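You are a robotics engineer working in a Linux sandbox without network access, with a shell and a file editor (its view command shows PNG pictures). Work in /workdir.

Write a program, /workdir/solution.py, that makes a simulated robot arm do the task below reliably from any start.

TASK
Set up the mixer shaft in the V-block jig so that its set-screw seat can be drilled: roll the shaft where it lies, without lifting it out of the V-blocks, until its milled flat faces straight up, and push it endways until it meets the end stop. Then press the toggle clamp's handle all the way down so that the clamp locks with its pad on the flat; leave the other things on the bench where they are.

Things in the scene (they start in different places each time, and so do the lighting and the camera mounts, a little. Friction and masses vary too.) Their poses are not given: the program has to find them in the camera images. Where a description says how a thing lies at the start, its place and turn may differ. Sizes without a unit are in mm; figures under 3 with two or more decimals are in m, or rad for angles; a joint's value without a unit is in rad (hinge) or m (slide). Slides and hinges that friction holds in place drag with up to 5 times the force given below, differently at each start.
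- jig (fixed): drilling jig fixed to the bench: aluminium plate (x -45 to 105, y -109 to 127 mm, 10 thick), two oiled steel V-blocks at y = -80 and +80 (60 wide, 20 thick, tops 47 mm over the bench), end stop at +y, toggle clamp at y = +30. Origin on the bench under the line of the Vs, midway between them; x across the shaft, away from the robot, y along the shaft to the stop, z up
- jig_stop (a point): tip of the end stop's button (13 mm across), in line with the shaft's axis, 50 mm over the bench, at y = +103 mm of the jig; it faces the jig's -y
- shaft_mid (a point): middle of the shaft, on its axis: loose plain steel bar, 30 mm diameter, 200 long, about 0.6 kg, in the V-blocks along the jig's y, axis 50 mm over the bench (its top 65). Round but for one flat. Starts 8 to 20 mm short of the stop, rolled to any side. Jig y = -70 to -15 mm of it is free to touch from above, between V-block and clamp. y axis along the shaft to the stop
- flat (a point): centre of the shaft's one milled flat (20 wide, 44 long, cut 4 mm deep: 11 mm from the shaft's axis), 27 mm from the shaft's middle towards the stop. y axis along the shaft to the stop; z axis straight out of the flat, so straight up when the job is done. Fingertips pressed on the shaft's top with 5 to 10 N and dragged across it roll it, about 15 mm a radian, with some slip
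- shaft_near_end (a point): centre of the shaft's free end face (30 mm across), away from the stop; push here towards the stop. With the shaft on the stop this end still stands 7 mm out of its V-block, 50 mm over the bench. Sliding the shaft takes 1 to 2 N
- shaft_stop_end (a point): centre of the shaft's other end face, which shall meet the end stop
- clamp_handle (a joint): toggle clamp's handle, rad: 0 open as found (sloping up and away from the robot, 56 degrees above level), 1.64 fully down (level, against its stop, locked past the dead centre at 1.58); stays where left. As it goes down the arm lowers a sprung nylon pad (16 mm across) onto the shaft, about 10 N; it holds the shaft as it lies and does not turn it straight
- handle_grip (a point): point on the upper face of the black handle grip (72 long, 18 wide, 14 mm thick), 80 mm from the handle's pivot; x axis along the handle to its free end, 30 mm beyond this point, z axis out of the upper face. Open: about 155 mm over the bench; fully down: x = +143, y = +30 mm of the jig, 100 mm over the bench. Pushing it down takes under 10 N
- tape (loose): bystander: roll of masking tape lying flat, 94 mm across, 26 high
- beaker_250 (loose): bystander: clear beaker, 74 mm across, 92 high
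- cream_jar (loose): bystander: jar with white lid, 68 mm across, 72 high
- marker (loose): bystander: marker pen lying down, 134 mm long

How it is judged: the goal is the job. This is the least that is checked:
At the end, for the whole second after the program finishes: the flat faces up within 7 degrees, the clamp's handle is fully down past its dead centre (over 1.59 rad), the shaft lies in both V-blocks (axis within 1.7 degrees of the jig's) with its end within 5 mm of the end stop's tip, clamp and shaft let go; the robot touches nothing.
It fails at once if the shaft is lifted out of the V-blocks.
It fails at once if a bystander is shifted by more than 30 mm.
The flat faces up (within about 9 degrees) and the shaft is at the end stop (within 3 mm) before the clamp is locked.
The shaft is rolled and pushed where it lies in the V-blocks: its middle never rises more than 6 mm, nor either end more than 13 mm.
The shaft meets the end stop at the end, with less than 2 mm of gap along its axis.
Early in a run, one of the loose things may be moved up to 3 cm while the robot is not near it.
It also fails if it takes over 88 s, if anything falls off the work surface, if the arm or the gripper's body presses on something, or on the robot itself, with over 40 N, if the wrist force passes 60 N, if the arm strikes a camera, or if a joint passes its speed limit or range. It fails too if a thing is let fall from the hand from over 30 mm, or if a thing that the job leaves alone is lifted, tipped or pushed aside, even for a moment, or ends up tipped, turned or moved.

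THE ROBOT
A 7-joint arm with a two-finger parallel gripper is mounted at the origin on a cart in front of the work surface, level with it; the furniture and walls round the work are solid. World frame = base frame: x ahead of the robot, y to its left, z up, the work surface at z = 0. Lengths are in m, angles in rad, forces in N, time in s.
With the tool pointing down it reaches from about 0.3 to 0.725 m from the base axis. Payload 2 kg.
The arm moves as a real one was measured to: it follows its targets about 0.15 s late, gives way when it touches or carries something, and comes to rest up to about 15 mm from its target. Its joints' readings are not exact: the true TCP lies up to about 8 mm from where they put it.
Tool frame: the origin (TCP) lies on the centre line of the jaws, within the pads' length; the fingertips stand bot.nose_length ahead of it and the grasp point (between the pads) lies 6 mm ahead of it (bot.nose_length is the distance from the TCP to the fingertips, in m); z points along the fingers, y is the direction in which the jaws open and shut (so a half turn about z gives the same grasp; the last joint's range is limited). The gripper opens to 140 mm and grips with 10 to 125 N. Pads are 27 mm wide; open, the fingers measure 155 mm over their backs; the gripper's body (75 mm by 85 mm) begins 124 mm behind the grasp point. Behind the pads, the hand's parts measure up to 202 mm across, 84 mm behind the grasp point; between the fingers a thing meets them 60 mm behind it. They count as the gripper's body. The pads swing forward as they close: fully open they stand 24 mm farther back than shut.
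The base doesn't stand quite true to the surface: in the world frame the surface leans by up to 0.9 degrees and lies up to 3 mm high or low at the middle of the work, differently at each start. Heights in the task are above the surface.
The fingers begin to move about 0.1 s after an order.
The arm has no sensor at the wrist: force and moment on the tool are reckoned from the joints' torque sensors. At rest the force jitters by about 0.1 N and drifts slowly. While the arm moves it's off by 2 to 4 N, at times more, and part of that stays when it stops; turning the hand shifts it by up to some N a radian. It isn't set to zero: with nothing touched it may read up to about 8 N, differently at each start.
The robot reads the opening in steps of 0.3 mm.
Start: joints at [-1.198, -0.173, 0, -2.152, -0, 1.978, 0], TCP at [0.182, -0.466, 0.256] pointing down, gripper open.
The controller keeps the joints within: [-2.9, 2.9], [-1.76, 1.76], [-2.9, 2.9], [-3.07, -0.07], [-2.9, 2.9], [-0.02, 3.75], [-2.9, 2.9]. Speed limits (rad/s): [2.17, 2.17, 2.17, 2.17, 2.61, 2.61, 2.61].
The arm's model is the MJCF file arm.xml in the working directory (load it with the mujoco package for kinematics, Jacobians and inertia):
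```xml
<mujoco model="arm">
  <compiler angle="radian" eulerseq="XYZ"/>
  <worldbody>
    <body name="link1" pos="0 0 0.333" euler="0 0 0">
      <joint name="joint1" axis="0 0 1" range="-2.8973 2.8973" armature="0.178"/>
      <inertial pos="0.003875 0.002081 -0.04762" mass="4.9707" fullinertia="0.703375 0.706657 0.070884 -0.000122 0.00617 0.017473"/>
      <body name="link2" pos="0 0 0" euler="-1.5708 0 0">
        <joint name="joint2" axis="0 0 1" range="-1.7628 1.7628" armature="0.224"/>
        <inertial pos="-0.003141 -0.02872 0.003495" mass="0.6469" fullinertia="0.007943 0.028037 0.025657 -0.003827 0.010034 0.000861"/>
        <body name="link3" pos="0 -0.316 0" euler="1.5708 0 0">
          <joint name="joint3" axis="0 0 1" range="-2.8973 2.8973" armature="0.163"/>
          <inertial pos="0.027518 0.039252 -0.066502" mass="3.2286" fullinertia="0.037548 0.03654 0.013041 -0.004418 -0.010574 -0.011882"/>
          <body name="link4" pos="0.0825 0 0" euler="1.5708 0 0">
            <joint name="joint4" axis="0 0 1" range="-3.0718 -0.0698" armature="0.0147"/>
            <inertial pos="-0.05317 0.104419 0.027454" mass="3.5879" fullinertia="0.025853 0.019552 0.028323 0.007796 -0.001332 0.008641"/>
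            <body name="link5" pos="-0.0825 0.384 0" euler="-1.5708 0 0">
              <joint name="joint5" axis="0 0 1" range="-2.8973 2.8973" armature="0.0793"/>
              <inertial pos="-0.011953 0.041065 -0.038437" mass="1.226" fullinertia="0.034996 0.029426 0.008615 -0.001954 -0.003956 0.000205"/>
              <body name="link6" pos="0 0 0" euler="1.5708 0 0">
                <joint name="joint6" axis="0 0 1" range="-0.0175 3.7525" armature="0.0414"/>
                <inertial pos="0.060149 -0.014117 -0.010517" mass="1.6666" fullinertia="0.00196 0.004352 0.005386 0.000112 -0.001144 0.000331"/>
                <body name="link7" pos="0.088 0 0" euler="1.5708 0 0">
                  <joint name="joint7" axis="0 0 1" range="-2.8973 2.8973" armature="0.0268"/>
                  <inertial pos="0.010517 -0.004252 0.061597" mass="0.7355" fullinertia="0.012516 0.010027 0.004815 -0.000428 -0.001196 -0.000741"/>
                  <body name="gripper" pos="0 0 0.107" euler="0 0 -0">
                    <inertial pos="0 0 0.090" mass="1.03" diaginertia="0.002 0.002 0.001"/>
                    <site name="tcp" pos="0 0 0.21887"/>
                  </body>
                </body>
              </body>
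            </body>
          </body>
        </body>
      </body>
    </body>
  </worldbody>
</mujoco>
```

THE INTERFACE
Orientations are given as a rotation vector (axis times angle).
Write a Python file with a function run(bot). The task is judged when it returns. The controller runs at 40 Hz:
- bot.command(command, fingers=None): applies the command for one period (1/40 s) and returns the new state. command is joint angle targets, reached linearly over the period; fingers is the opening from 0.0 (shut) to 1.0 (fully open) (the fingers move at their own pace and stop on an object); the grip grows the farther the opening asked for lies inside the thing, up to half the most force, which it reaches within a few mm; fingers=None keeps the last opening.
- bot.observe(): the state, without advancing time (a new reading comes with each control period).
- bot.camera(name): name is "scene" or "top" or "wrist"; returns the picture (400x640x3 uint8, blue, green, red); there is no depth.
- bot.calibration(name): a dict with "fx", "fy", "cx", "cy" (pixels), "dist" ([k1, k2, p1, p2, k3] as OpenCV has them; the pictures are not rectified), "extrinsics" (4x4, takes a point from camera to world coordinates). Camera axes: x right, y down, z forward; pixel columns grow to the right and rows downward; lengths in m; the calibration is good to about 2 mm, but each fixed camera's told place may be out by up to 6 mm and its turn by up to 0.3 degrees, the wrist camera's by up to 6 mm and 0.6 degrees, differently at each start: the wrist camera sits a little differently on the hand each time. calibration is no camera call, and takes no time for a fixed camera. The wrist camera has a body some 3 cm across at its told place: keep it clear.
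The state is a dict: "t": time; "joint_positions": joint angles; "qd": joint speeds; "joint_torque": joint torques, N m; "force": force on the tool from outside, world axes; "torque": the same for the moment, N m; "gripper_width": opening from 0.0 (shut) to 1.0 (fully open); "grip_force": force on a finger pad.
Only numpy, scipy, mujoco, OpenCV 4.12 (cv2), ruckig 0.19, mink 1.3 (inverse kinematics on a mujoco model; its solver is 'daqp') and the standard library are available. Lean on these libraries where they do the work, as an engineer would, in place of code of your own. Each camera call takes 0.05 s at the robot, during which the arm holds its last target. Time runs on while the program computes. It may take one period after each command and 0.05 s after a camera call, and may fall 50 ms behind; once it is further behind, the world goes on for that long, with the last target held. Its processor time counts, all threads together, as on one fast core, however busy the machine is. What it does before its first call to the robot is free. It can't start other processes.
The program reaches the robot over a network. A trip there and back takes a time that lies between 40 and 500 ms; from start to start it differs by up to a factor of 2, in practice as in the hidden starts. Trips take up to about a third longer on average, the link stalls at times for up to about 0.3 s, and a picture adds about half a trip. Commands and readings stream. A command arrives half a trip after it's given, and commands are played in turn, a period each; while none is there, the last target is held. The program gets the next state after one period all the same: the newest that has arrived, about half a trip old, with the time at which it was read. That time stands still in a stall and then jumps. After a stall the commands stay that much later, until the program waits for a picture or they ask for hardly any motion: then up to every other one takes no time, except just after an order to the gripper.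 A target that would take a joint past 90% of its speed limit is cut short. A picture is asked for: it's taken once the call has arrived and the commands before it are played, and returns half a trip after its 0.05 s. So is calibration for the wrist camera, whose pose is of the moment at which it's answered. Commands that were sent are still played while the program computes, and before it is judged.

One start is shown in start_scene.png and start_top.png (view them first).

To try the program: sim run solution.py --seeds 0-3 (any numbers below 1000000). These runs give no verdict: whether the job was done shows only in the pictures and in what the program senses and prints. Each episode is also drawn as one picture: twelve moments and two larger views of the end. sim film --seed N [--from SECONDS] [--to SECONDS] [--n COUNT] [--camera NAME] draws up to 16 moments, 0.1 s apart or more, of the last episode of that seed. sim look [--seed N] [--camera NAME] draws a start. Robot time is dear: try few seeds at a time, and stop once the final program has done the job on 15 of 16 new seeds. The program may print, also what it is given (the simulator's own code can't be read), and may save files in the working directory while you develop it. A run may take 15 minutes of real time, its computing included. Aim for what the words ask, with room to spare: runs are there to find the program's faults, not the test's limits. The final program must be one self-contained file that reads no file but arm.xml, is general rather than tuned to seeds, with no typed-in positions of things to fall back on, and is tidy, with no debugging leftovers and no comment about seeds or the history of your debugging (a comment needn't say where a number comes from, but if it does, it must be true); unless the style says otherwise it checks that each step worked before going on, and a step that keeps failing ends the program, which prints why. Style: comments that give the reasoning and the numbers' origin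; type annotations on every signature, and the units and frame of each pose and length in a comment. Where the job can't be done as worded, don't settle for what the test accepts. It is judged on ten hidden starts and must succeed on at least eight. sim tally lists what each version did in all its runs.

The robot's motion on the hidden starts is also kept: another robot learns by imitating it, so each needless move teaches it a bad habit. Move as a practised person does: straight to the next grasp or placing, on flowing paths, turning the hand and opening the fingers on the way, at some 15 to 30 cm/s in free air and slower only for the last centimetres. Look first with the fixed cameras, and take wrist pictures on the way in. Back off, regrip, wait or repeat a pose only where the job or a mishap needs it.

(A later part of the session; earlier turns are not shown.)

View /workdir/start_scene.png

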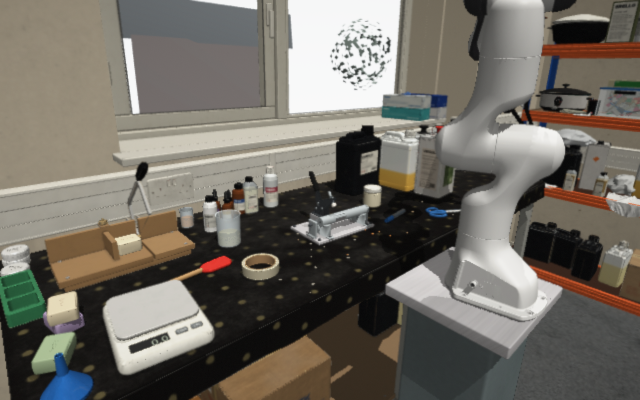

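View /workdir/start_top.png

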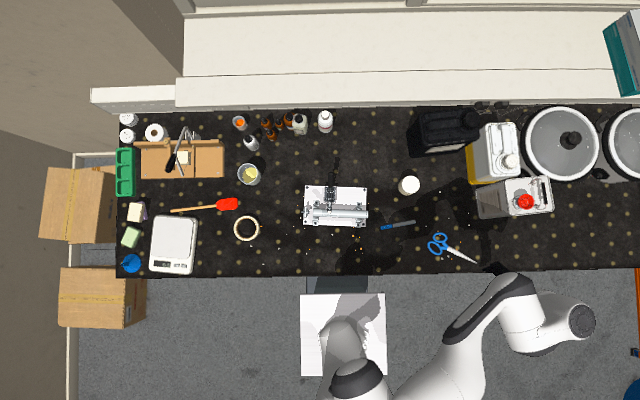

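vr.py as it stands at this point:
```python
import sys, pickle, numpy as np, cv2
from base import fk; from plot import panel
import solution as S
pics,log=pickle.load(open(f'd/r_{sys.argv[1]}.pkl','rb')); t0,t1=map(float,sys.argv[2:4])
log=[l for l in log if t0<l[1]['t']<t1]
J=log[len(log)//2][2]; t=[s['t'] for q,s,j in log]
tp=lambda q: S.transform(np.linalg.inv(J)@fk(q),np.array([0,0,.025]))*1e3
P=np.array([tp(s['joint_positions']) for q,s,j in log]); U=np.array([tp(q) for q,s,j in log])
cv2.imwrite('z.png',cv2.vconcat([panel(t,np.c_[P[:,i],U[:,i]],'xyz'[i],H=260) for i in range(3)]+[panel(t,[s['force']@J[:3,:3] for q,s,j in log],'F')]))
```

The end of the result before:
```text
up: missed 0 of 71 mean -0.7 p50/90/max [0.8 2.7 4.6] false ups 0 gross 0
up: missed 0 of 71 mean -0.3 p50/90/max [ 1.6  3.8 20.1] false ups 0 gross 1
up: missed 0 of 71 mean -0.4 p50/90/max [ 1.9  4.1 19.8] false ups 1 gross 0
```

```bash
cd /workdir; sim run dev.py --seeds 11,27,30; ls -t d | head -3
```

```text
seed 11: ran (32.83 s, 0.23 s of it while the program computed)
  peaks (forces smoothed over 0.04 s; joint_speed as a share of its limit): {'wrist_N': 17.9, 'joint_speed': 0.29}
  printed:
      9.2 s: gap -0.3 mm, flat at +87.5 degrees
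     14.1 s: gap -0.0 mm, flat at +22.6 degrees
    DBG [ 10.4  -8.6  -7.9 -13.5]
     19.8 s: gap -0.2 mm, flat at +3.2 degrees
    DBG [  5.4  -0.5  -0.3 -13.3]
     21.5 s: gap -0.2 mm, flat at +0.3 degrees
    DBG [ -0.3  -1.1  -1.1 -13.1]
     23.2 s: gap -0.3 mm, flat at -0.0 degrees
     27.3 s: handle -1.6 mm from level under 19 N
    done: the shaft is on the stop with its flat up and the clamp is locked
    end 28.725 lag 0.5666999999999999 jig [ 0.559 -0.031  0.002] -16.0
    AFTER gap -0.2 roll 0.6
seed 27: ran (30.97 s, 0.3 s of it while the program computed)
  peaks (forces smoothed over 0.04 s; joint_speed as a share of its limit): {'wrist_N': 18.22, 'joint_speed': 0.31}
  printed:
      9.3 s: gap -0.3 mm, flat not in sight
     14.2 s: gap -0.0 mm, flat at +27.3 degrees
    DBG [  9.7 -11.2 -10.5 -13.5]
     19.8 s: gap -0.1 mm, flat at +2.1 degrees
    DBG [  6.6  -0.6  -0.6 -13.2]
     21.5 s: gap -0.3 mm, flat at +2.4 degrees
     25.6 s: handle -0.7 mm from level under 21 N
    done: the shaft is on the stop with its flat up and the clamp is locked
    end 26.949999999999996 lag 0.5332999999999742 jig [ 0.607 -0.084  0.006] -6.0
    AFTER gap -0.2 roll 2.2
seed 30: ran (32.22 s, 0.26 s of it while the program computed)
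  peaks (forces smoothed over 0.04 s; joint_speed as a share of its limit): {'wrist_N': 19.59, 'joint_speed': 0.3}
  printed:
      8.9 s: gap -0.2 mm, flat not in sight
     13.7 s: gap -0.3 mm, flat at +8.7 degrees
    DBG [ 10.  -10.9 -10.4 -12.3]
     19.4 s: gap -0.3 mm, flat at +2.6 degrees
    DBG [  0.8  -1.4  -1.1 -12.1]
     21.0 s: gap -0.2 mm, flat at +0.5 degrees
    DBG [ -1.1  -1.8  -1.8 -12. ]
     22.7 s: gap -0.2 mm, flat at +1.2 degrees
     26.7 s: handle -2.5 mm from level under 20 N
    done: the shaft is on the stop with its flat up and the clamp is locked
    end 28.141699999999997 lag 0.5416999999999973 jig [ 0.436 -0.03   0.002] 3.0
    AFTER gap -0.1 roll 0.5
seed 11 drawn, picture: /workdir/pics/film_19_11.png
seed 27 drawn, picture: /workdir/pics/film_19_27.png
seed 30 drawn, picture: /workdir/pics/film_19_30.png
3 run
r_970.pkl
r_968.pkl
r_917.pkl
```

```bash
cd /workdir; python vr.py 917 3.6 27; cat part2.py
```

View /workdir/z.png

```text


# ------------------------------------------------------------------ motion

class Arm:
    """Steers the tip in the jig's frame and tells where it is.

    The arm is a soft spring with sticky joints: it rests some 5 mm from its target, and a
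    target set inside a thing presses on it with about 1 N a millimetre (both measured).
    """
    FORCE_LIMIT = 45.0   # N, well under the 60 N that fail the job

    def __init__(self, bot: Any) -> None:
        self.bot = bot
        self.model = mujoco.MjModel.from_xml_path("arm.xml")
        self.sensed = mink.Configuration(self.model)
        self.wanted = mink.Configuration(self.model)
        self.reach = mink.FrameTask("tcp", "site", position_cost=1.0, orientation_cost=0.3)
        self.elbow = mink.PostureTask(self.model, cost=np.array([0, 0, 0.01, 0, 0, 0, 0]))
        self.elbow.set_target(np.zeros(7))   # joint 3 at zero keeps the elbow upright
        self.limits = [mink.ConfigurationLimit(self.model)]

        self.state = bot.observe()
        self.wanted.update(self.state["joint_positions"])
        self.idle_force = self.state["force"]                 # N, world; the sensor's offset
        self.jig = np.eye(4)                                  # m, the jig's pose in the world
        self.nose = np.array([0, 0, bot.nose_length])         # m, the tip in the tool frame
        self.goal = self.tool()                               # m, the tool's target pose, world
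        self.speed = 0.0                                      # m/s, of the target along its path
        self.clock = self.state["t"]                          # s, runs on while the link stalls
        self.round_trips: list[float] = []                    # s, how long pictures took

    def tool(self) -> Array:
        """The tool's pose (m, world) by the joint readings."""
        self.sensed.update(self.state["joint_positions"])
        return self.sensed.get_transform_frame_to_world("tcp", "site").as_matrix()

    def tip(self) -> Array:
        """Where the tip is (m, jig frame)."""
        return transform(np.linalg.inv(self.jig) @ self.tool(), self.nose)

    def target(self) -> Array:
        """Where the tip was last told to be (m, jig frame)."""
        return transform(np.linalg.inv(self.jig) @ self.goal, self.nose)

    def lag(self) -> float:
        """Time (s) from a command to the reading that shows it carried out.

        That is a trip over the network plus the arm's own 0.15 s or more.  A picture takes
        one and a half trips and 0.05 s, so the sum errs on the long, safe side.
        """
        return float(np.median(self.round_trips)) + 0.1

    def picture(self, camera: str) -> Array:
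        """The image of the named camera."""
        asked = self.clock
        image = self.bot.camera(camera)
        self.state = self.bot.observe()
        self.clock = max(self.clock, self.state["t"])
        self.round_trips.append(self.clock - asked)
        return image

    def step(self, tip: Array, rotation: Optional[Array] = None) -> None:
        """One period towards `tip` (m, jig frame) and the tool's `rotation` (world), fingers shut."""
        rotation = self.goal[:3, :3] if rotation is None else rotation
        self.goal = pose(rotation, transform(self.jig, tip) - rotation @ self.nose)
        self.reach.set_target(mink.SE3.from_matrix(self.goal))
        for _ in range(2):
            change = mink.solve_ik(self.wanted, [self.reach, self.elbow], 1.0, "daqp",
                                   damping=1e-6, limits=self.limits)
            self.wanted.integrate_inplace(change, 1.0)
        self.state = self.bot.command(self.wanted.q, 0.0)
        self.clock = max(self.clock + PERIOD, self.state["t"])

    def glide(self, corners: Sequence[Sequence[float]], speed: float, end_speed: float = 0.0,
              lean: Optional[float] = None, guarded: bool = True) -> None:
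        """Move the tip to the last of `corners` (m, jig frame), rounding off the others.

        Speeds are in m/s.  With `lean` (rad) the hand turns on the way until its jaws lie
        along the shaft and its fingers point that far from straight down towards jig +x.
        """
        points = np.array([self.target(), *corners], float)
        degree = min(2, len(points) - 1)
        knots = np.r_[[0] * degree, np.linspace(0, 1, len(points) - degree + 1), [1] * degree]
        path = BSpline(knots, points, degree)(np.linspace(0, 1, 200))
        along = np.r_[0, np.cumsum(np.linalg.norm(np.diff(path, axis=0), axis=1))]
        first = last = self.goal[:3, :3]
        if lean is not None:
            last = self.jig[:3, :3] @ turn(y=-lean) @ turn(x=np.pi)
        turning = Slerp([0, 1], Rotation.from_matrix([first, last]))

        wish = ruckig.InputParameter(1)
        wish.current_position, wish.current_velocity = [0.0], [self.speed]
        wish.target_position, wish.target_velocity = [along[-1]], [end_speed]
        wish.max_velocity, wish.max_acceleration, wish.max_jerk = [speed], [0.6], [5.0]
        timing = ruckig.Trajectory(1)
        ruckig.Ruckig(1).calculate(wish, timing)
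        count = max(1, round(timing.duration / PERIOD))
        for time in np.linspace(0, timing.duration, count + 1)[1:]:
            done = np.clip(timing.at_time(time)[0][0], 0, along[-1])
            tip = np.array([np.interp(done, along, column) for column in path.T])
            self.step(tip, turning(done / max(along[-1], 1e-9)).as_matrix())
            if guarded and np.linalg.norm(self.state["force"] - self.idle_force) > self.FORCE_LIMIT:
                raise StepFailed("the hand met something hard")
        self.speed = end_speed

    def settle(self) -> None:
        """Hold the target until the readings show that the arm has come to rest."""
        target, began = self.target(), self.clock
        while self.state["t"] < began + self.lag() or (
                abs(self.state["qd"]).max() > 0.012 and self.clock < began + 1.5):
            self.step(target)


# --------------------------------------------------------------------- job

class Job:
    """The steps of the job.  All places are of the tip (m, jig frame)."""
    ROLL_Y = -0.048          # in the free stretch, with room to slip towards the clamp
    HOVER_Z = 0.083          # clear of the shaft even though the arm hangs 5 mm low
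    PRESS_Z = SHAFT_TOP - 0.0085                  # 7 to 10 N, less at long reach
    # Behind the shaft wherever it lies, with 12 mm for the errors of camera and arm.
    PUSH_FROM_Y = FREE_END_Y - LARGEST_GAP - TIP_HALF_Y - 0.012
    PUSH_Z = AXIS_Z - 0.005  # the fingers' back covers the middle of the end face
    SAG = 0.005              # on its way down the arm comes to rest this far short in x (measured)
    # Strokes stay this near the shaft's top: once the fingertips' edge is past it, they skid.
    STROKE = TIP_HALF_X - 0.002
    # How far (m) the target must lead the tip, in each direction of x, before the shaft rolls:
    # a little under the least measured after a landing, and the least width between the two.
    FIRST_LEAD = {1: 0.008, -1: -0.010}
    DEAD_BAND = 0.016
    GAP_OK = 0.001                                # half of what is allowed
    ROLL_AIM, ROLL_OK = np.radians([2.5, 3.5])    # 7 degrees are allowed
    LAST_STROKE = 72.0                            # s, leaves time to clamp within the 88 s

    def __init__(self, bot: Any) -> None:
        self.arm = Arm(bot)
        self.wrist_lens = bot.calibration("wrist")
        # m, the tool's pose in the wrist camera
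        self.tool_in_camera = np.linalg.inv(self.wrist_lens["extrinsics"]) @ self.arm.tool()
        self.gap = LARGEST_GAP                    # m, as last seen
        self.roll: Optional[float] = None         # rad, as last seen
        self.strokes = 0
        self.lead = dict(self.FIRST_LEAD)         # m, as the last stroke showed it

    def find_jig(self) -> None:
        """Place the jig by the top camera, whose heading is good and whose place is rough."""
        picture = Picture(self.arm.picture("top"), self.arm.bot.calibration("top"))
        camera = picture.lens["extrinsics"]
        guess = np.linalg.inv(camera) @ find_plate(picture)
        jig = fit_plate(picture, guess, reaches=(3, 2), tilt=0.002)
        if jig is None:
            raise StepFailed("the plate's outline does not fit the top camera's picture")
        self.arm.jig = camera @ jig

    def sight(self) -> tuple[Picture, Array]:
        """A wrist picture taken at rest, and the jig's pose (m) in that camera."""
        self.arm.settle()
        for reach in (28, 50):   # pixels; a second picture is searched more widely
            picture = Picture(self.arm.picture("wrist"), self.wrist_lens)
            guess = self.tool_in_camera @ np.linalg.inv(self.arm.tool()) @ self.arm.jig
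            jig = fit_plate(picture, guess, reaches=(reach, 8, 3), tilt=0.02)
            if jig is not None:
                return picture, jig
        raise StepFailed("the plate's outline does not fit the wrist pictures")

    def anchor(self, jig_in_camera: Array) -> None:
        """Shift the jig's frame so that the joint readings put the tip where the camera sees it.

        The frame keeps its heading: the readings misjudge the hand's by 2 degrees or so.
        """
        seen = transform(np.linalg.inv(jig_in_camera) @ self.tool_in_camera, self.arm.nose)
        self.arm.jig = self.arm.jig @ pose(np.eye(3), self.arm.tip() - seen)

    def correct_tip(self, shift: Array) -> None:
        """Allow for a tip that stands `shift` (m, tool frame) from where the camera expected it."""
        self.tool_in_camera = self.tool_in_camera @ pose(np.eye(3), shift)
        self.arm.jig = pose(np.eye(3), -self.arm.tool()[:3, :3] @ shift) @ self.arm.jig

    def inspect(self, hovering: bool) -> None:
        """Measure gap and roll from over the shaft; if `hovering`, the tip's place as well."""
        picture, jig = self.sight()
        if hovering:
            self.correct_tip(find_tip_shift(picture, self.tool_in_camera, self.arm.nose[2]))
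            self.anchor(jig)
            self.arm.idle_force = self.arm.state["force"]
        view = ShaftView(picture, jig)
        self.gap, self.roll = view.gap, view.find_roll()
        flat = "not in sight" if self.roll is None else f"at {np.degrees(self.roll):+.1f} degrees"
        print(f"{self.arm.clock:5.1f} s: gap {self.gap * 1000:.1f} mm, flat {flat}")

    def approach(self) -> None:
        """Come in high over the bystanders and sight the plate from above the shaft's free end."""
        self.arm.glide([(-0.03, self.PUSH_FROM_Y - 0.05, 0.22), (0, self.PUSH_FROM_Y - 0.01, 0.14)],
                       speed=0.30, lean=0.0)
        self.anchor(self.sight()[1])

    def push(self, overshoot: float) -> None:
        """Push the shaft home, aiming `overshoot` (m) past the stop, and go on to look at it."""
        arm, behind = self.arm, self.PUSH_FROM_Y
        home = FREE_END_Y - TIP_HALF_Y
        over = (self.SAG, behind, max(arm.target()[2], 0.09))
        arm.glide([over, (self.SAG, behind, self.PUSH_Z + 0.015), (self.SAG, behind, self.PUSH_Z),
                   (self.SAG, behind + 0.010, self.PUSH_Z)], speed=0.15, end_speed=0.04)
        arm.glide([(self.SAG, home + overshoot, self.PUSH_Z)], speed=0.04)
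        arm.settle()
        # Let go before rising, or friction would lift the shaft's end.
        clear = home - 0.014
        arm.glide([(0, clear, self.PUSH_Z), (0, clear, self.PUSH_Z + 0.012), (0, clear, 0.095),
                   (0, self.ROLL_Y, 0.095), (0, self.ROLL_Y, self.HOVER_Z)], speed=0.15)
        self.inspect(hovering=True)

    def release(self) -> list[tuple[float, float, float]]:
        """Corners of a path off the shaft that takes the drag away before the pressure."""
        x, y, _ = self.arm.tip()
        return [(x + 0.002, y, SHAFT_TOP - 0.003), (x + 0.002, y, self.HOVER_Z)]

    def land(self, x: float, via: Sequence[Sequence[float]]) -> None:
        """Press the fingertips on the shaft with the tip at `x`, going by the corners `via`."""
        arm, x = self.arm, x + self.SAG
        arm.glide([*via, (x, self.ROLL_Y, self.HOVER_Z), (x, self.ROLL_Y, SHAFT_TOP + 0.008)],
                  speed=0.10, end_speed=0.025)
        for deeper in (0.0, 0.005):
            arm.glide([(x, self.ROLL_Y, self.PRESS_Z - deeper)], speed=0.025)
            arm.settle()
            height = arm.tip()[2]
            if height - arm.target()[2] > 0.004 and height < SHAFT_TOP + 0.009:
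                # The touch tells the one thing the picture cannot: how far along its sight
                # line the tip is.
                sight_line = arm.nose - np.linalg.inv(self.tool_in_camera)[:3, 3]
                self.correct_tip(sight_line / sight_line[2] * (height - SHAFT_TOP))
                self.lead = dict(self.FIRST_LEAD)
                return
        raise StepFailed("the fingertips did not come to rest on the shaft's top")

    def drag(self, x: float, tolerance: float) -> None:
        """Drag the tip across the shaft to within `tolerance` (m) of `x`, then look.

        The target has to lead the tip by whatever friction asks.  That lead is read off by
        comparing the tip with the target of one lag ago, so the delay causes no overshoot.
        The target also leads by 4 mm towards the stop, which keeps the shaft against it.
        """
        arm = self.arm
        tip, target = arm.tip(), arm.target()
        start = tip[0]  # DBG
        sign, y = (1 if x > tip[0] else -1), tip[1] + 0.004
        # Four strokes do for any start; if more are needed the fingers may be slipping.
        z = self.PRESS_Z - 0.0015 * np.clip(self.strokes - 3, 0, 3)
        self.strokes += 1
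        times, targets, deadline = [arm.clock], [target[0]], arm.clock + 4.0
        while sign * (x - tip[0]) > tolerance and arm.clock < deadline:
            lead = np.interp(arm.state["t"] - arm.lag(), times, targets) - tip[0]
            lead = sign * np.clip(sign * lead, sign * self.lead[sign], 0.025)
            wish = np.array([x + lead, y, z])
            target = target + PERIOD * np.clip(6.0 * (wish - target), -0.045, 0.045)
            arm.step(target)
            times.append(arm.clock)
            targets.append(target[0])
            tip = arm.tip()
        self.inspect(hovering=False)
        lead = target[0] - arm.tip()[0] - sign * 0.001
        self.lead = {sign: lead, -sign: lead - sign * self.DEAD_BAND}
        print("DBG", np.round([start*1e3, x*1e3, arm.tip()[0]*1e3, self.lead[sign]*1e3], 1))  # DBG

    def roll_flat_up(self) -> None:
        """Stroke the shaft until its flat faces up, lift off and look again."""
        arm, touching = self.arm, False
        while self.roll is None or abs(self.roll) > self.ROLL_AIM:
            if arm.clock > self.LAST_STROKE or self.strokes >= 14:
                if self.roll is not None and abs(self.roll) <= self.ROLL_OK:
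                    break
                raise StepFailed("the strokes do not bring the flat to the top")
            # Out of sight, the flat lies between +95 and +230 degrees: turning back is mostly
            # the shorter way, and takes 95 degrees at least.
            roll = np.radians(95) if self.roll is None else self.roll
            travel, sign = RADIUS * abs(roll), -np.sign(roll)
            # Long strokes stop 15 degrees short for a look, so that the last need not turn back.
            rough = abs(roll) > np.radians(50)
            room = self.STROKE - sign * arm.tip()[0]
            if not touching or not (0.008 if rough else travel) < room < 2 * self.STROKE + 0.001:
                start = -sign * min(travel / 2 + 0.002, self.STROKE)
                self.land(start, via=self.release() if touching else [])
                touching = True
            end = sign * arm.tip()[0] + travel
            if rough:
                end = min(end - RADIUS * np.radians(15), self.STROKE)
            self.drag(sign * end, tolerance=0.002 if rough else 0.0004)
        arm.glide(self.release(), speed=0.08)
        self.inspect(hovering=True)

    def set_shaft(self) -> None:
        """Push and roll until one picture, with the hand off the shaft, shows both done."""
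        overshoots = [0.017, 0.021, 0.025]   # m; 6 N or so, and harder if a push falls short
        while self.gap > self.GAP_OK or self.roll is None or abs(self.roll) > self.ROLL_OK:
            if self.gap <= self.GAP_OK:
                self.roll_flat_up()
            elif overshoots:
                self.push(overshoots.pop(0))
            else:
                raise StepFailed("three pushes have not left the shaft on the stop")

    @staticmethod
    def on_handle(slope: float, lean: float, clearance: float = 0.0) -> Array:
        """The tip's place (m, jig frame) `clearance` (m) off the handle sloping up by `slope` (rad).

        The task's grip point puts the pivot at x = 63, z = 93 mm when the handle is down and
        8 mm lower when it is open; the fixed cameras' pictures show the same x for both.
        The hand, leaning by `lean` (rad), touches with one edge of the fingertips.
        """
        pivot = np.array([0.063, CLAMP_Y, 0.093 - 0.008 * (slope / HANDLE_SLOPE) ** 2])
        height = 0.007 + TIP_HALF_X * abs(np.sin(slope - lean)) + clearance
        return pivot + turn(y=-slope) @ [0.080 + 0.008 * slope / HANDLE_SLOPE, 0, height]

    def lock_clamp(self) -> None:
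        """Swing the handle down along its arc and press it against its stop."""
        arm, lean = self.arm, np.radians(15)   # leaning keeps a far jig within reach
        before = self.on_handle(HANDLE_SLOPE, lean, clearance=0.030)
        # Rise beside the clamp first: its open spindle stands 142 mm high in the pictures.
        arm.glide([(0.015, self.ROLL_Y, 0.175), before + [-0.015, 0, 0.005], before,
                   self.on_handle(HANDLE_SLOPE, lean, clearance=0.008)],
                  speed=0.20, end_speed=0.06, lean=lean)
        arc = [self.on_handle(slope, lean) for slope in np.linspace(HANDLE_SLOPE, 0, 9)]
        down = arc[-1]
        arm.glide(arc, speed=0.06, end_speed=0.04)
        doubt = 0.003 if self.strokes else 0.008   # m, of the height: touching the shaft tells it
        for depth in (0.022, 0.030, 0.038):
            arm.glide([down - [0, 0, depth]], speed=0.04)
            arm.settle()
            short = arm.tip()[2] - down[2]
            force = (arm.state["force"] - arm.idle_force)[2]
            print(f"{arm.clock:5.1f} s: handle {short * 1000:+.1f} mm from level under {force:.0f} N")
            # The handle yields to under 10 N, so only its stop bears more at this height.
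            if -0.012 < short < doubt and force > 13:
                return
        raise StepFailed("the clamp's handle did not go all the way down")

    def withdraw(self) -> None:
        """Lift the hand clear of whatever it touches."""
        self.arm.speed = 0.0
        self.arm.glide([self.arm.tip() + [0, 0, 0.05]], speed=0.15, guarded=False)
        self.arm.settle()


def run(bot: Any) -> None:
    """Do the job; if a step keeps failing, say why and stop."""
    job = Job(bot)
    try:
        job.find_jig()
        job.approach()
        job.set_shaft()
        job.lock_clamp()
        print("done: the shaft is on the stop with its flat up and the clamp is locked")
    except StepFailed as reason:
        print(f"stopped: {reason}")
    job.withdraw()
```

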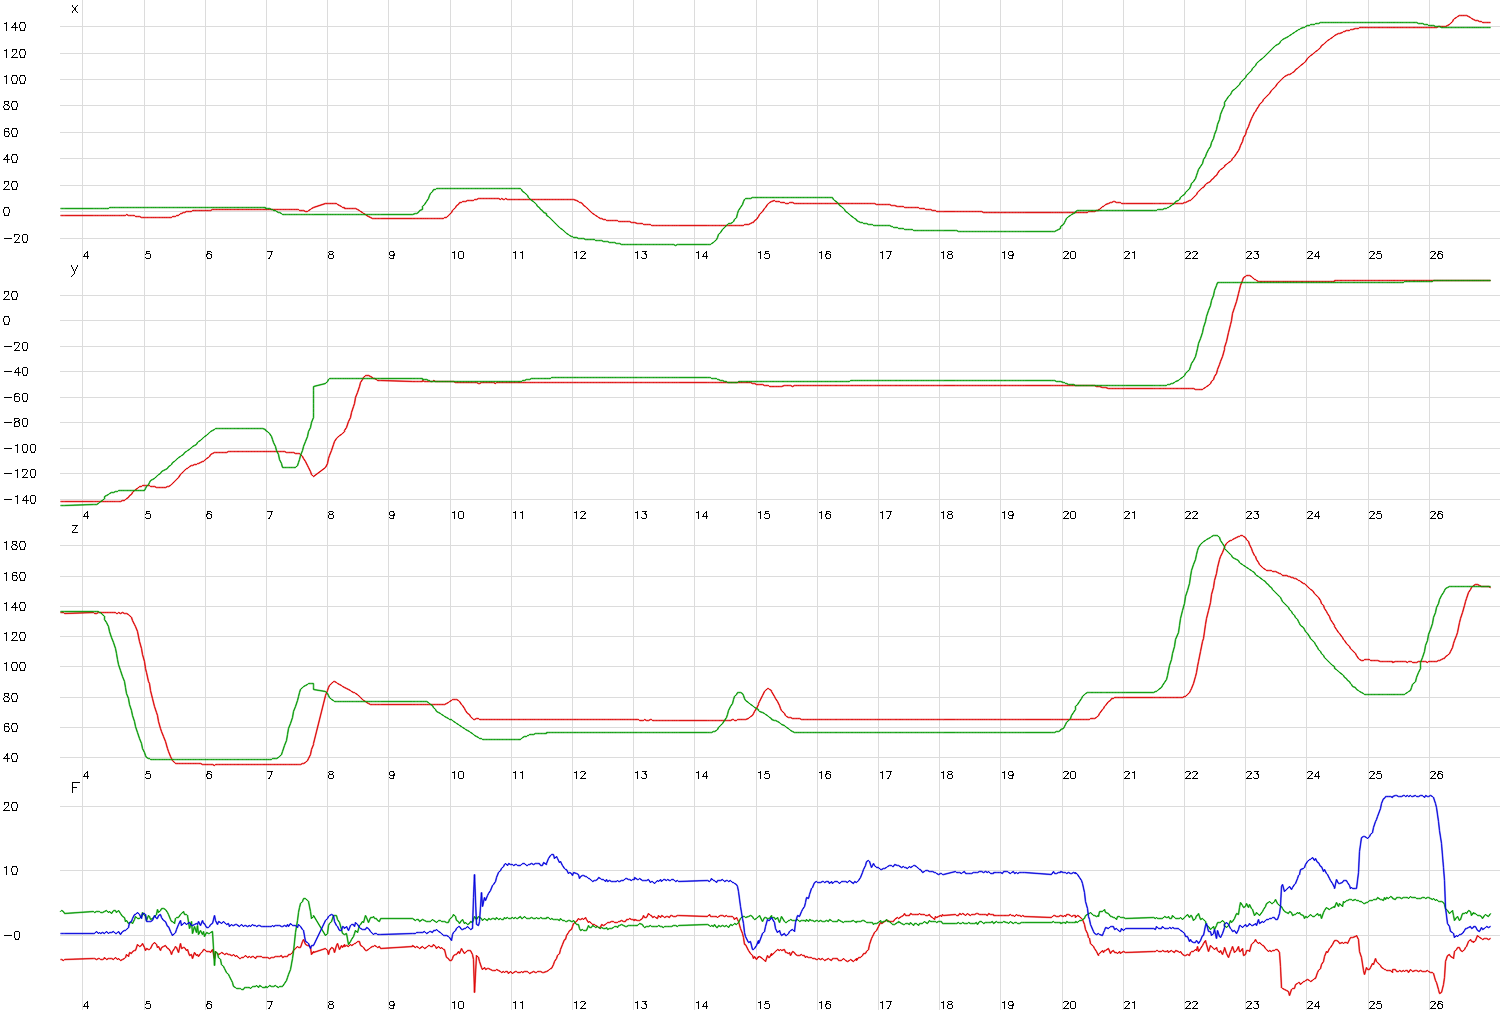

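```bash
cd /workdir; python - <<'E'
def rep(a,b):
    global s
    assert s.count(a)==1,a
    s=s.replace(a,b)
s=''.join(l for l in open('part2.py') if '# DBG' not in l)
rep("        self.round_trips: list[float] = []                    # s, how long pictures took\n","        self.moved_at = self.clock                            # s, when the target last moved\n        self.picture_times: list[float] = []                  # s, how long pictures took\n")
s=s.replace("self.round_trips","self.picture_times")
rep("        self.goal = pose(rotation, transform(self.jig, tip) - rotation @ self.nose)\n","        if np.linalg.norm(tip - self.target()) > 0.002 * PERIOD:\n            self.moved_at = self.clock\n        self.goal = pose(rotation, transform(self.jig, tip) - rotation @ self.nose)\n")
rep('''< began + self.lag() or (''','''< self.moved_at + self.lag() or (''')
rep("with 12 mm for the errors","with 15 mm for the errors"); rep("TIP_HALF_Y - 0.012","TIP_HALF_Y - 0.015"); rep("self.PUSH_FROM_Y - 0.01, 0.14","self.PUSH_FROM_Y - 0.005, 0.14")
rep("    STROKE = TIP_HALF_X - 0.002\n","    STROKE, STROKE_LIMIT = TIP_HALF_X - 0.002, TIP_HALF_X - 0.001\n")
rep("room = self.STROKE - sign","room = self.STROKE_LIMIT - sign")
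rep("(0.008 if rough else travel) < room < 2 * self.STROKE + 0.001","(0.009 if rough else travel) < room < 2 * self.STROKE_LIMIT")
rep("Four strokes do for any start; if more are needed the fingers may be slipping.","Four strokes cover the longest roll; after that the fingers may be slipping: press harder.")
rep("""    # How far (m) the target must lead the tip, in each direction of x, before the shaft rolls:
    # a little under the least measured after a landing, and the least width between the two.""","""    # How far (m) the target must lead the tip, in each direction of x, before the shaft rolls,
    # and the span between the two leads: all a little under what was measured on this arm.""")
rep("# 7 to 10 N, less at long reach","# 7 to 10 N")
rep("        self.strokes = 0\n","        self.strokes = 0                          # made so far\n")
open('part2.py','w').write(s)
E
cat part1.py part2.py > solution.py; grep -n "DBG\|dbg\|self.score\|self.each" solution.py; sim run solution.py --seeds 100-103
```

```bash
cd /workdir; cat part1.py | sed -n '1,60p;195,345p'; awk 'length>110' solution.py
```

```text
seed 100: ran (21.02 s, 0.18 s of it while the program computed)
  peaks (forces smoothed over 0.04 s; joint_speed as a share of its limit): {'wrist_N': 17.54, 'joint_speed': 0.3}
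  printed:
      8.2 s: gap -0.3 mm, flat at -79.8 degrees
     11.7 s: gap -0.2 mm, flat at -19.1 degrees
     12.9 s: gap -0.2 mm, flat at +0.7 degrees
     14.3 s: gap -0.5 mm, flat at +1.5 degrees
     18.2 s: handle -3.0 mm from level under 20 N
    done: the shaft is on the stop with its flat up and the clamp is locked
seed 101: ran (27.61 s, 0.24 s of it while the program computed)
  peaks (forces smoothed over 0.04 s; joint_speed as a share of its limit): {'wrist_N': 18.5, 'joint_speed': 0.3}
  printed:
      8.9 s: gap -0.3 mm, flat not in sight
     13.3 s: gap -0.2 mm, flat at +68.9 degrees
     17.8 s: gap -0.1 mm, flat at +22.2 degrees
     19.2 s: gap -0.1 mm, flat at +1.2 degrees
     20.8 s: gap -0.2 mm, flat at +1.2 degrees
     24.8 s: handle -1.6 mm from level under 18 N
    done: the shaft is on the stop with its flat up and the clamp is locked
seed 102: ran (34.38 s, 0.19 s of it while the program computed)
  peaks (forces smoothed over 0.04 s; joint_speed as a share of its limit): {'wrist_N': 19.5, 'joint_speed': 0.33}
  printed:
      9.3 s: gap -0.1 mm, flat not in sight
     13.9 s: gap 0.0 mm, flat not in sight
     18.8 s: gap -0.1 mm, flat at +48.5 degrees
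     24.1 s: gap -0.1 mm, flat at +6.5 degrees
     25.7 s: gap -0.1 mm, flat at +1.3 degrees
     27.3 s: gap -0.1 mm, flat at +0.3 degrees
     31.4 s: handle -1.8 mm from level under 20 N
    done: the shaft is on the stop with its flat up and the clamp is locked
seed 103: ran (50.8 s, 0.19 s of it while the program computed)
  peaks (forces smoothed over 0.04 s; joint_speed as a share of its limit): {'wrist_N': 18.64, 'joint_speed': 0.33}
  printed:
      8.4 s: gap -0.3 mm, flat not in sight
     12.3 s: gap -0.3 mm, flat not in sight
     16.2 s: gap -0.3 mm, flat at +58.6 degrees
     20.3 s: gap -0.2 mm, flat at +11.0 degrees
     21.3 s: gap -0.3 mm, flat at +2.5 degrees
     23.4 s: gap -0.2 mm, flat at +1.1 degrees
     24.9 s: gap -0.3 mm, flat at +9.0 degrees
     30.3 s: gap -0.3 mm, flat at +25.3 degrees
     32.1 s: gap -0.3 mm, flat at -16.8 degrees
     34.8 s: gap 0.0 mm, flat at -16.4 degrees
     36.4 s: gap 0.5 mm, flat at +25.8 degrees
     39.0 s: gap -0.2 mm, flat at -17.9 degrees
     41.6 s: gap 0.2 mm, flat at +21.7 degrees
     44.3 s: gap -0.3 mm, flat at -15.7 degrees
     47.1 s: gap 0.0 mm, flat at -8.1 degrees
     48.1 s: gap 0.2 mm, flat at +34.4 degrees
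    stopped: the strokes do not bring the flat to the top
seed 100 drawn, picture: /workdir/pics/film_23_100.png
seed 101 drawn, picture: /workdir/pics/film_23_101.png
seed 102 drawn, picture: /workdir/pics/film_23_102.png
seed 103 drawn, picture: /workdir/pics/film_23_103.png
4 run
```

```text
"""Push the mixer shaft to its stop, roll its flat up and lock the toggle clamp.

The fingers stay shut and serve as one blunt tool.  The top camera finds the jig;
the wrist camera, which sees jig and fingertips together, refines that and measures
the flat.  The shaft is pushed before it is rolled, because a push on its end can
turn it, while the rolling strokes can lean towards the stop and keep it there.

Lengths are in m, angles in rad, forces in N, times in s.  Frames:
  world  the robot's base, as the joint readings have it
  jig    x across the shaft, away from the robot, y to the stop, z up from the bench
  tool   z along the fingers, y across the jaws, origin at the TCP
A pose is a 4x4 matrix.  "Tip" is the middle of the shut fingertips' end face.
"Roll" is the angle of the flat's normal from the jig's +z towards its +x.
"""
from dataclasses import dataclass
from typing import Any, Optional, Sequence

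import cv2
import mink
import mujoco
import numpy as np
import ruckig
from scipy.interpolate import BSpline
from scipy.ndimage import gaussian_filter1d, grey_closing, map_coordinates, maximum_filter1d
from scipy.optimize import least_squares
from scipy.signal import find_peaks
from scipy.spatial.transform import Rotation, Slerp

Array = np.ndarray
PERIOD = 1 / 40   # s, of the controller

# The jig and the shaft as the task describes them (m, jig frame).
PLATE_X = (-0.045, 0.105)
PLATE_Y = (-0.109, 0.127)
PLATE_TOP = 0.010
AXIS_Z = 0.050
RADIUS = 0.015
SHAFT_TOP = AXIS_Z + RADIUS
STOP_Y = 0.103
FREE_END_Y = -0.097                         # with the shaft on the stop
FLAT_Y = 0.008                              # where the flat then begins
FLAT_LENGTH = 0.044
FLAT_HALF_ARC = np.arccos(0.011 / RADIUS)   # rad, from its normal to either long edge
LARGEST_GAP = 0.020                         # from shaft to stop at the start
CLAMP_Y = 0.030
HANDLE_SLOPE = np.radians(56)               # rad, when open

# Half sizes of the shut fingertips' end face (m, tool frame): the pads are 27 mm
# wide, and the two together measure 15 mm across in the wrist pictures.
TIP_HALF_X = 0.0135
TIP_HALF_Y = 0.0075


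class StepFailed(Exception):
    """A step did not work and trying again has not helped."""


# ---------------------------------------------------------------- geometry

def pose(rotation: Array, position: Sequence[float]) -> Array:
    """
    cell = 0.00025
    xs, ys = np.arange(-0.026, 0.004, cell), np.arange(-0.02, 0.02, cell)
    grid = np.stack(np.broadcast_arrays(xs[:, None], ys, nose), -1)
    grey = np.log(picture.colours(tool, grid).mean(-1) + 10).astype(np.float32)
    width, depth, rim = round(2 * TIP_HALF_Y / cell), 12, 4
    template = np.ones((depth + rim, width + 2 * rim), np.float32)
    template[rim:, rim:-rim] = 0
    match = cv2.matchTemplate(grey, template, cv2.TM_CCOEFF_NORMED)
    _, score, _, (column, row) = cv2.minMaxLoc(match)
    if score < 0.6:   # not seen clearly: the calibration is then the better guess
        return np.zeros(3)
    corner = np.array([xs[row + rim], ys[column + rim]]) - cell / 2
    return np.r_[corner + [TIP_HALF_X, TIP_HALF_Y], 0]


class ShaftView:
    """The shaft in a wrist picture, redrawn so that its flat is an upright rectangle.

    A row holds the sight lines that pass the shaft's axis at one signed distance, so the
    outline lies at +-RADIUS; a column holds one y of the jig.  Values are logarithms, which
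    makes steps the same in light and in shadow: brightness, then two hue differences.
    """
    ROW, COLUMN = 0.000125, 0.0005                    # m
    ACROSS = np.arange(-0.0185, 0.0185, ROW)          # m
    ALONG = np.arange(-0.026, 0.110, COLUMN)          # m, jig y

    def __init__(self, picture: Picture, jig: Array) -> None:
        """`jig` is the jig's pose in the camera (m)."""
        eye = np.linalg.inv(jig)[:3, 3] - [0, 0, AXIS_Z]
        self.distance = np.hypot(eye[0], eye[2])      # m, from the axis to the camera
        self.bearing = np.arctan2(eye[0], eye[2])     # rad, the roll that faces the camera
        # The plate's pose places the shaft to about 0.5 mm, its own outline far better.
        rise = abs(np.gradient(self.redraw(picture, jig, 0.0)[:, self.ALONG < 0.08, 0], axis=0))
        edge = gaussian_filter1d(np.minimum(rise, 0.04).mean(1), 1.5)
        shifts = np.arange(-0.0015, 0.0015, self.ROW / 4)
        outline = sum(np.interp(shifts + side * RADIUS, self.ACROSS, edge) for side in (-1, 1))
        self.strip = self.redraw(picture, jig, shifts[outline.argmax()])
        self.gap = self.find_gap()                    # m, from the shaft's end to the stop

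    def redraw(self, picture: Picture, jig: Array, shift: float) -> Array:
        """The strip, for a shaft that lies `shift` (m) across the sight line from its place."""
        slant = self.bearing - np.arcsin(self.ACROSS / self.distance)
        depth = np.sqrt(np.clip(RADIUS ** 2 - self.ACROSS ** 2, 0, None))
        x = (self.ACROSS + shift) * np.cos(slant) + depth * np.sin(slant)
        z = AXIS_Z - (self.ACROSS + shift) * np.sin(slant) + depth * np.cos(slant)
        grid = np.stack(np.broadcast_arrays(x[:, None], self.ALONG, z[:, None]), -1)
        blue, green, red = np.moveaxis(np.log(picture.colours(jig, grid) + 10), -1, 0)
        return np.stack([(blue + green + red) / 3, 1.5 * (red - blue), 2 * green - red - blue], -1)

    @staticmethod
    def steps(strip: Array, axis: int, blur: float) -> Array:
        """Height of the steps along an axis, smoothed over `blur` cells."""
        return gaussian_filter1d(strip, blur, axis=axis, order=1) * blur * np.sqrt(2 * np.pi)

    def row_of(self, angle: Array) -> Array:
        """ACROSS (m) of the line on the round surface at `angle` (rad) from the bearing."""
        side, depth = RADIUS * np.sin(angle), self.distance - RADIUS * np.cos(angle)
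        return self.distance * side / np.hypot(side, depth)

    def find_gap(self) -> float:
        """Gap (m) to the stop: the shaft ends at the first step that crosses it straight."""
        rows = abs(self.ACROSS) < RADIUS - 0.002
        size = np.linalg.norm(self.steps(self.strip[rows], 1, 1.2), axis=-1)
        straight = np.percentile(size, 30, axis=0)
        straight[self.ALONG < STOP_Y - LARGEST_GAP - 0.004] = 0
        peaks, _ = find_peaks(straight, height=max(0.03, 0.2 * straight.max()))
        if not len(peaks):
            raise StepFailed("the shaft's end is not seen in the wrist picture")
        # A strong step right at the stop is the end, and anything before it a shadow.
        at_stop = peaks[(abs(self.ALONG[peaks] - STOP_Y) < 0.0008) & (straight[peaks] > 0.09)]
        end = at_stop[0] if len(at_stop) else peaks[0]
        around = slice(end - 2, end + 3)
        return STOP_Y - np.average(self.ALONG[around], weights=straight[around] ** 2)

    def cut_less_round(self, values: Array) -> Array:
        """Per row, the median of `values` along the cut less that on the round steel beside it."""
        along = self.ALONG + self.gap - FLAT_Y        # m, from the cut's near end
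        beyond = abs(along - FLAT_LENGTH / 2) - FLAT_LENGTH / 2
        whole = np.median(values[:, beyond < -0.003], axis=1)
        # On the clamp's side of the shaft its pad hides the cut's last 18 mm.
        part = np.median(values[:, (beyond < -0.002) & (along < FLAT_LENGTH - 0.018)], axis=1)
        whole[self.ACROSS > 0.003] = part[self.ACROSS > 0.003]
        return whole - np.median(values[:, (beyond > 0.002) & (beyond < 0.018)], axis=1)

    def hue_score(self, first: Array, last: Array) -> Array:
        """Log-likelihood, by hue, that the cut shows from row `first` to row `last`.

        The freshly milled flat has the hue of the plate, which is also what shows through
        the cut when it lies edge on.  The round steel's differs by a few percent.
        """
        along = self.ALONG + self.gap - FLAT_Y
        round_part = ((along > -0.02) & (along < -0.002)) | ((along > FLAT_LENGTH + 0.004) & (along < 0.088))
        steel = self.strip[abs(self.ACROSS) < RADIUS - 0.002][:, round_part]
        # Shadows tint a little: take off what goes with brightness along the round steel.
        varying = (steel - np.median(steel, axis=1, keepdims=True)).reshape(-1, 3)
        varying = varying[abs(varying[:, 0]) < 0.8]   # darker than that is a finger
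        tint = varying[:, 0] @ varying[:, 1:] / (varying[:, 0] @ varying[:, 0] + 0.002 * len(varying))
        hue = self.strip[..., 1:] - self.strip[..., :1] * tint
        plate = hue[self.ACROSS < -RADIUS - 0.001][:, (along > -0.02) & (along < FLAT_LENGTH)]
        expected = (np.median(plate, axis=(0, 1))
                    - np.median(hue[abs(self.ACROSS) < RADIUS - 0.002][:, round_part], axis=(0, 1)))
        # Each millimetre of rows is one sample, with a scatter of 0.3 % in the pictures.
        # The cut's hue is their mean, in which the plate's counts as 6 samples.
        share, scatter, prior = self.ROW / 0.001, 0.003, 6
        sums = np.cumsum(self.cut_less_round(hue), axis=0) * share
        total, count = sums[last] - sums[first] + prior * expected, (last - first) * share + prior
        return ((total ** 2).sum(-1) / count - prior * expected @ expected) / (2 * scatter ** 2)

    def shade_score(self, first: Array, last: Array, edges: Array) -> Array:
        """The same by brightness, which decides if steel and flat happen to be alike in hue.

        `edges` (2, n) is ACROSS (m) of the flat's long edges, NaN where out of sight.  Only
        cues that shadows do not mimic are used, and each is bounded.
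        """
        # The cut's far wall is a dark sliver under 3 mm wide, thinning out towards the edges.
        shade = gaussian_filter1d(self.strip[..., 0], 3, axis=0)
        wall = abs(self.ALONG + self.gap - FLAT_Y - FLAT_LENGTH + 0.0005) < 0.0015
        sliver = (grey_closing(shade, size=(1, 7)) - shade)[:, wall].max(1)
        sums = np.cumsum(np.clip(np.log(sliver / 0.025 + 1e-6), -0.7, 1.0)) * self.ROW / 0.001
        # A long edge is a step all along the cut, the greatest within 3 mm.  It tells the roll
        # the better the nearer it lies to the middle of the shaft's outline.
        step = abs(self.cut_less_round(self.steps(self.strip[..., 0], 0, 3)))
        peak = np.minimum(step / 0.04, 1) * (step / (maximum_filter1d(step, 49) + 1e-6)) ** 2
        peak *= np.clip(1 - (self.ACROSS / RADIUS) ** 2, 0, 1)
        return 0.6 * (sums[last] - sums[first]) + 6 * np.nansum(np.interp(edges, self.ACROSS, peak), axis=0)

    def find_roll(self) -> Optional[float]:
        """The roll (rad), or None if the cut is not seen."""
        rolls = np.radians(np.arange(-180, 180, 0.25))
        # The cut takes an arc out of the round surface; these rows see that arc.
        limb = np.arccos(RADIUS / self.distance)
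        angles = wrap(rolls - self.bearing) + np.array([[-FLAT_HALF_ARC], [FLAT_HALF_ARC]])
        first, last = np.searchsorted(self.ACROSS, self.row_of(np.clip(angles, -limb, limb)))
        edges = np.where(abs(angles) < limb - np.radians(15), self.row_of(angles), np.nan)
        score = self.hue_score(first, last) + self.shade_score(first, last, edges)
        # Past +95 degrees only a sliver of the cut shows, which the clamp's pad can mimic.
        if score.max() < 7 or rolls[score.argmax()] > np.radians(95):
            return None
        weights = np.exp(score - score.max()) * (abs(wrap(rolls - rolls[score.argmax()])) < np.radians(10))
        return float(np.angle(weights @ np.exp(1j * rolls)))
```

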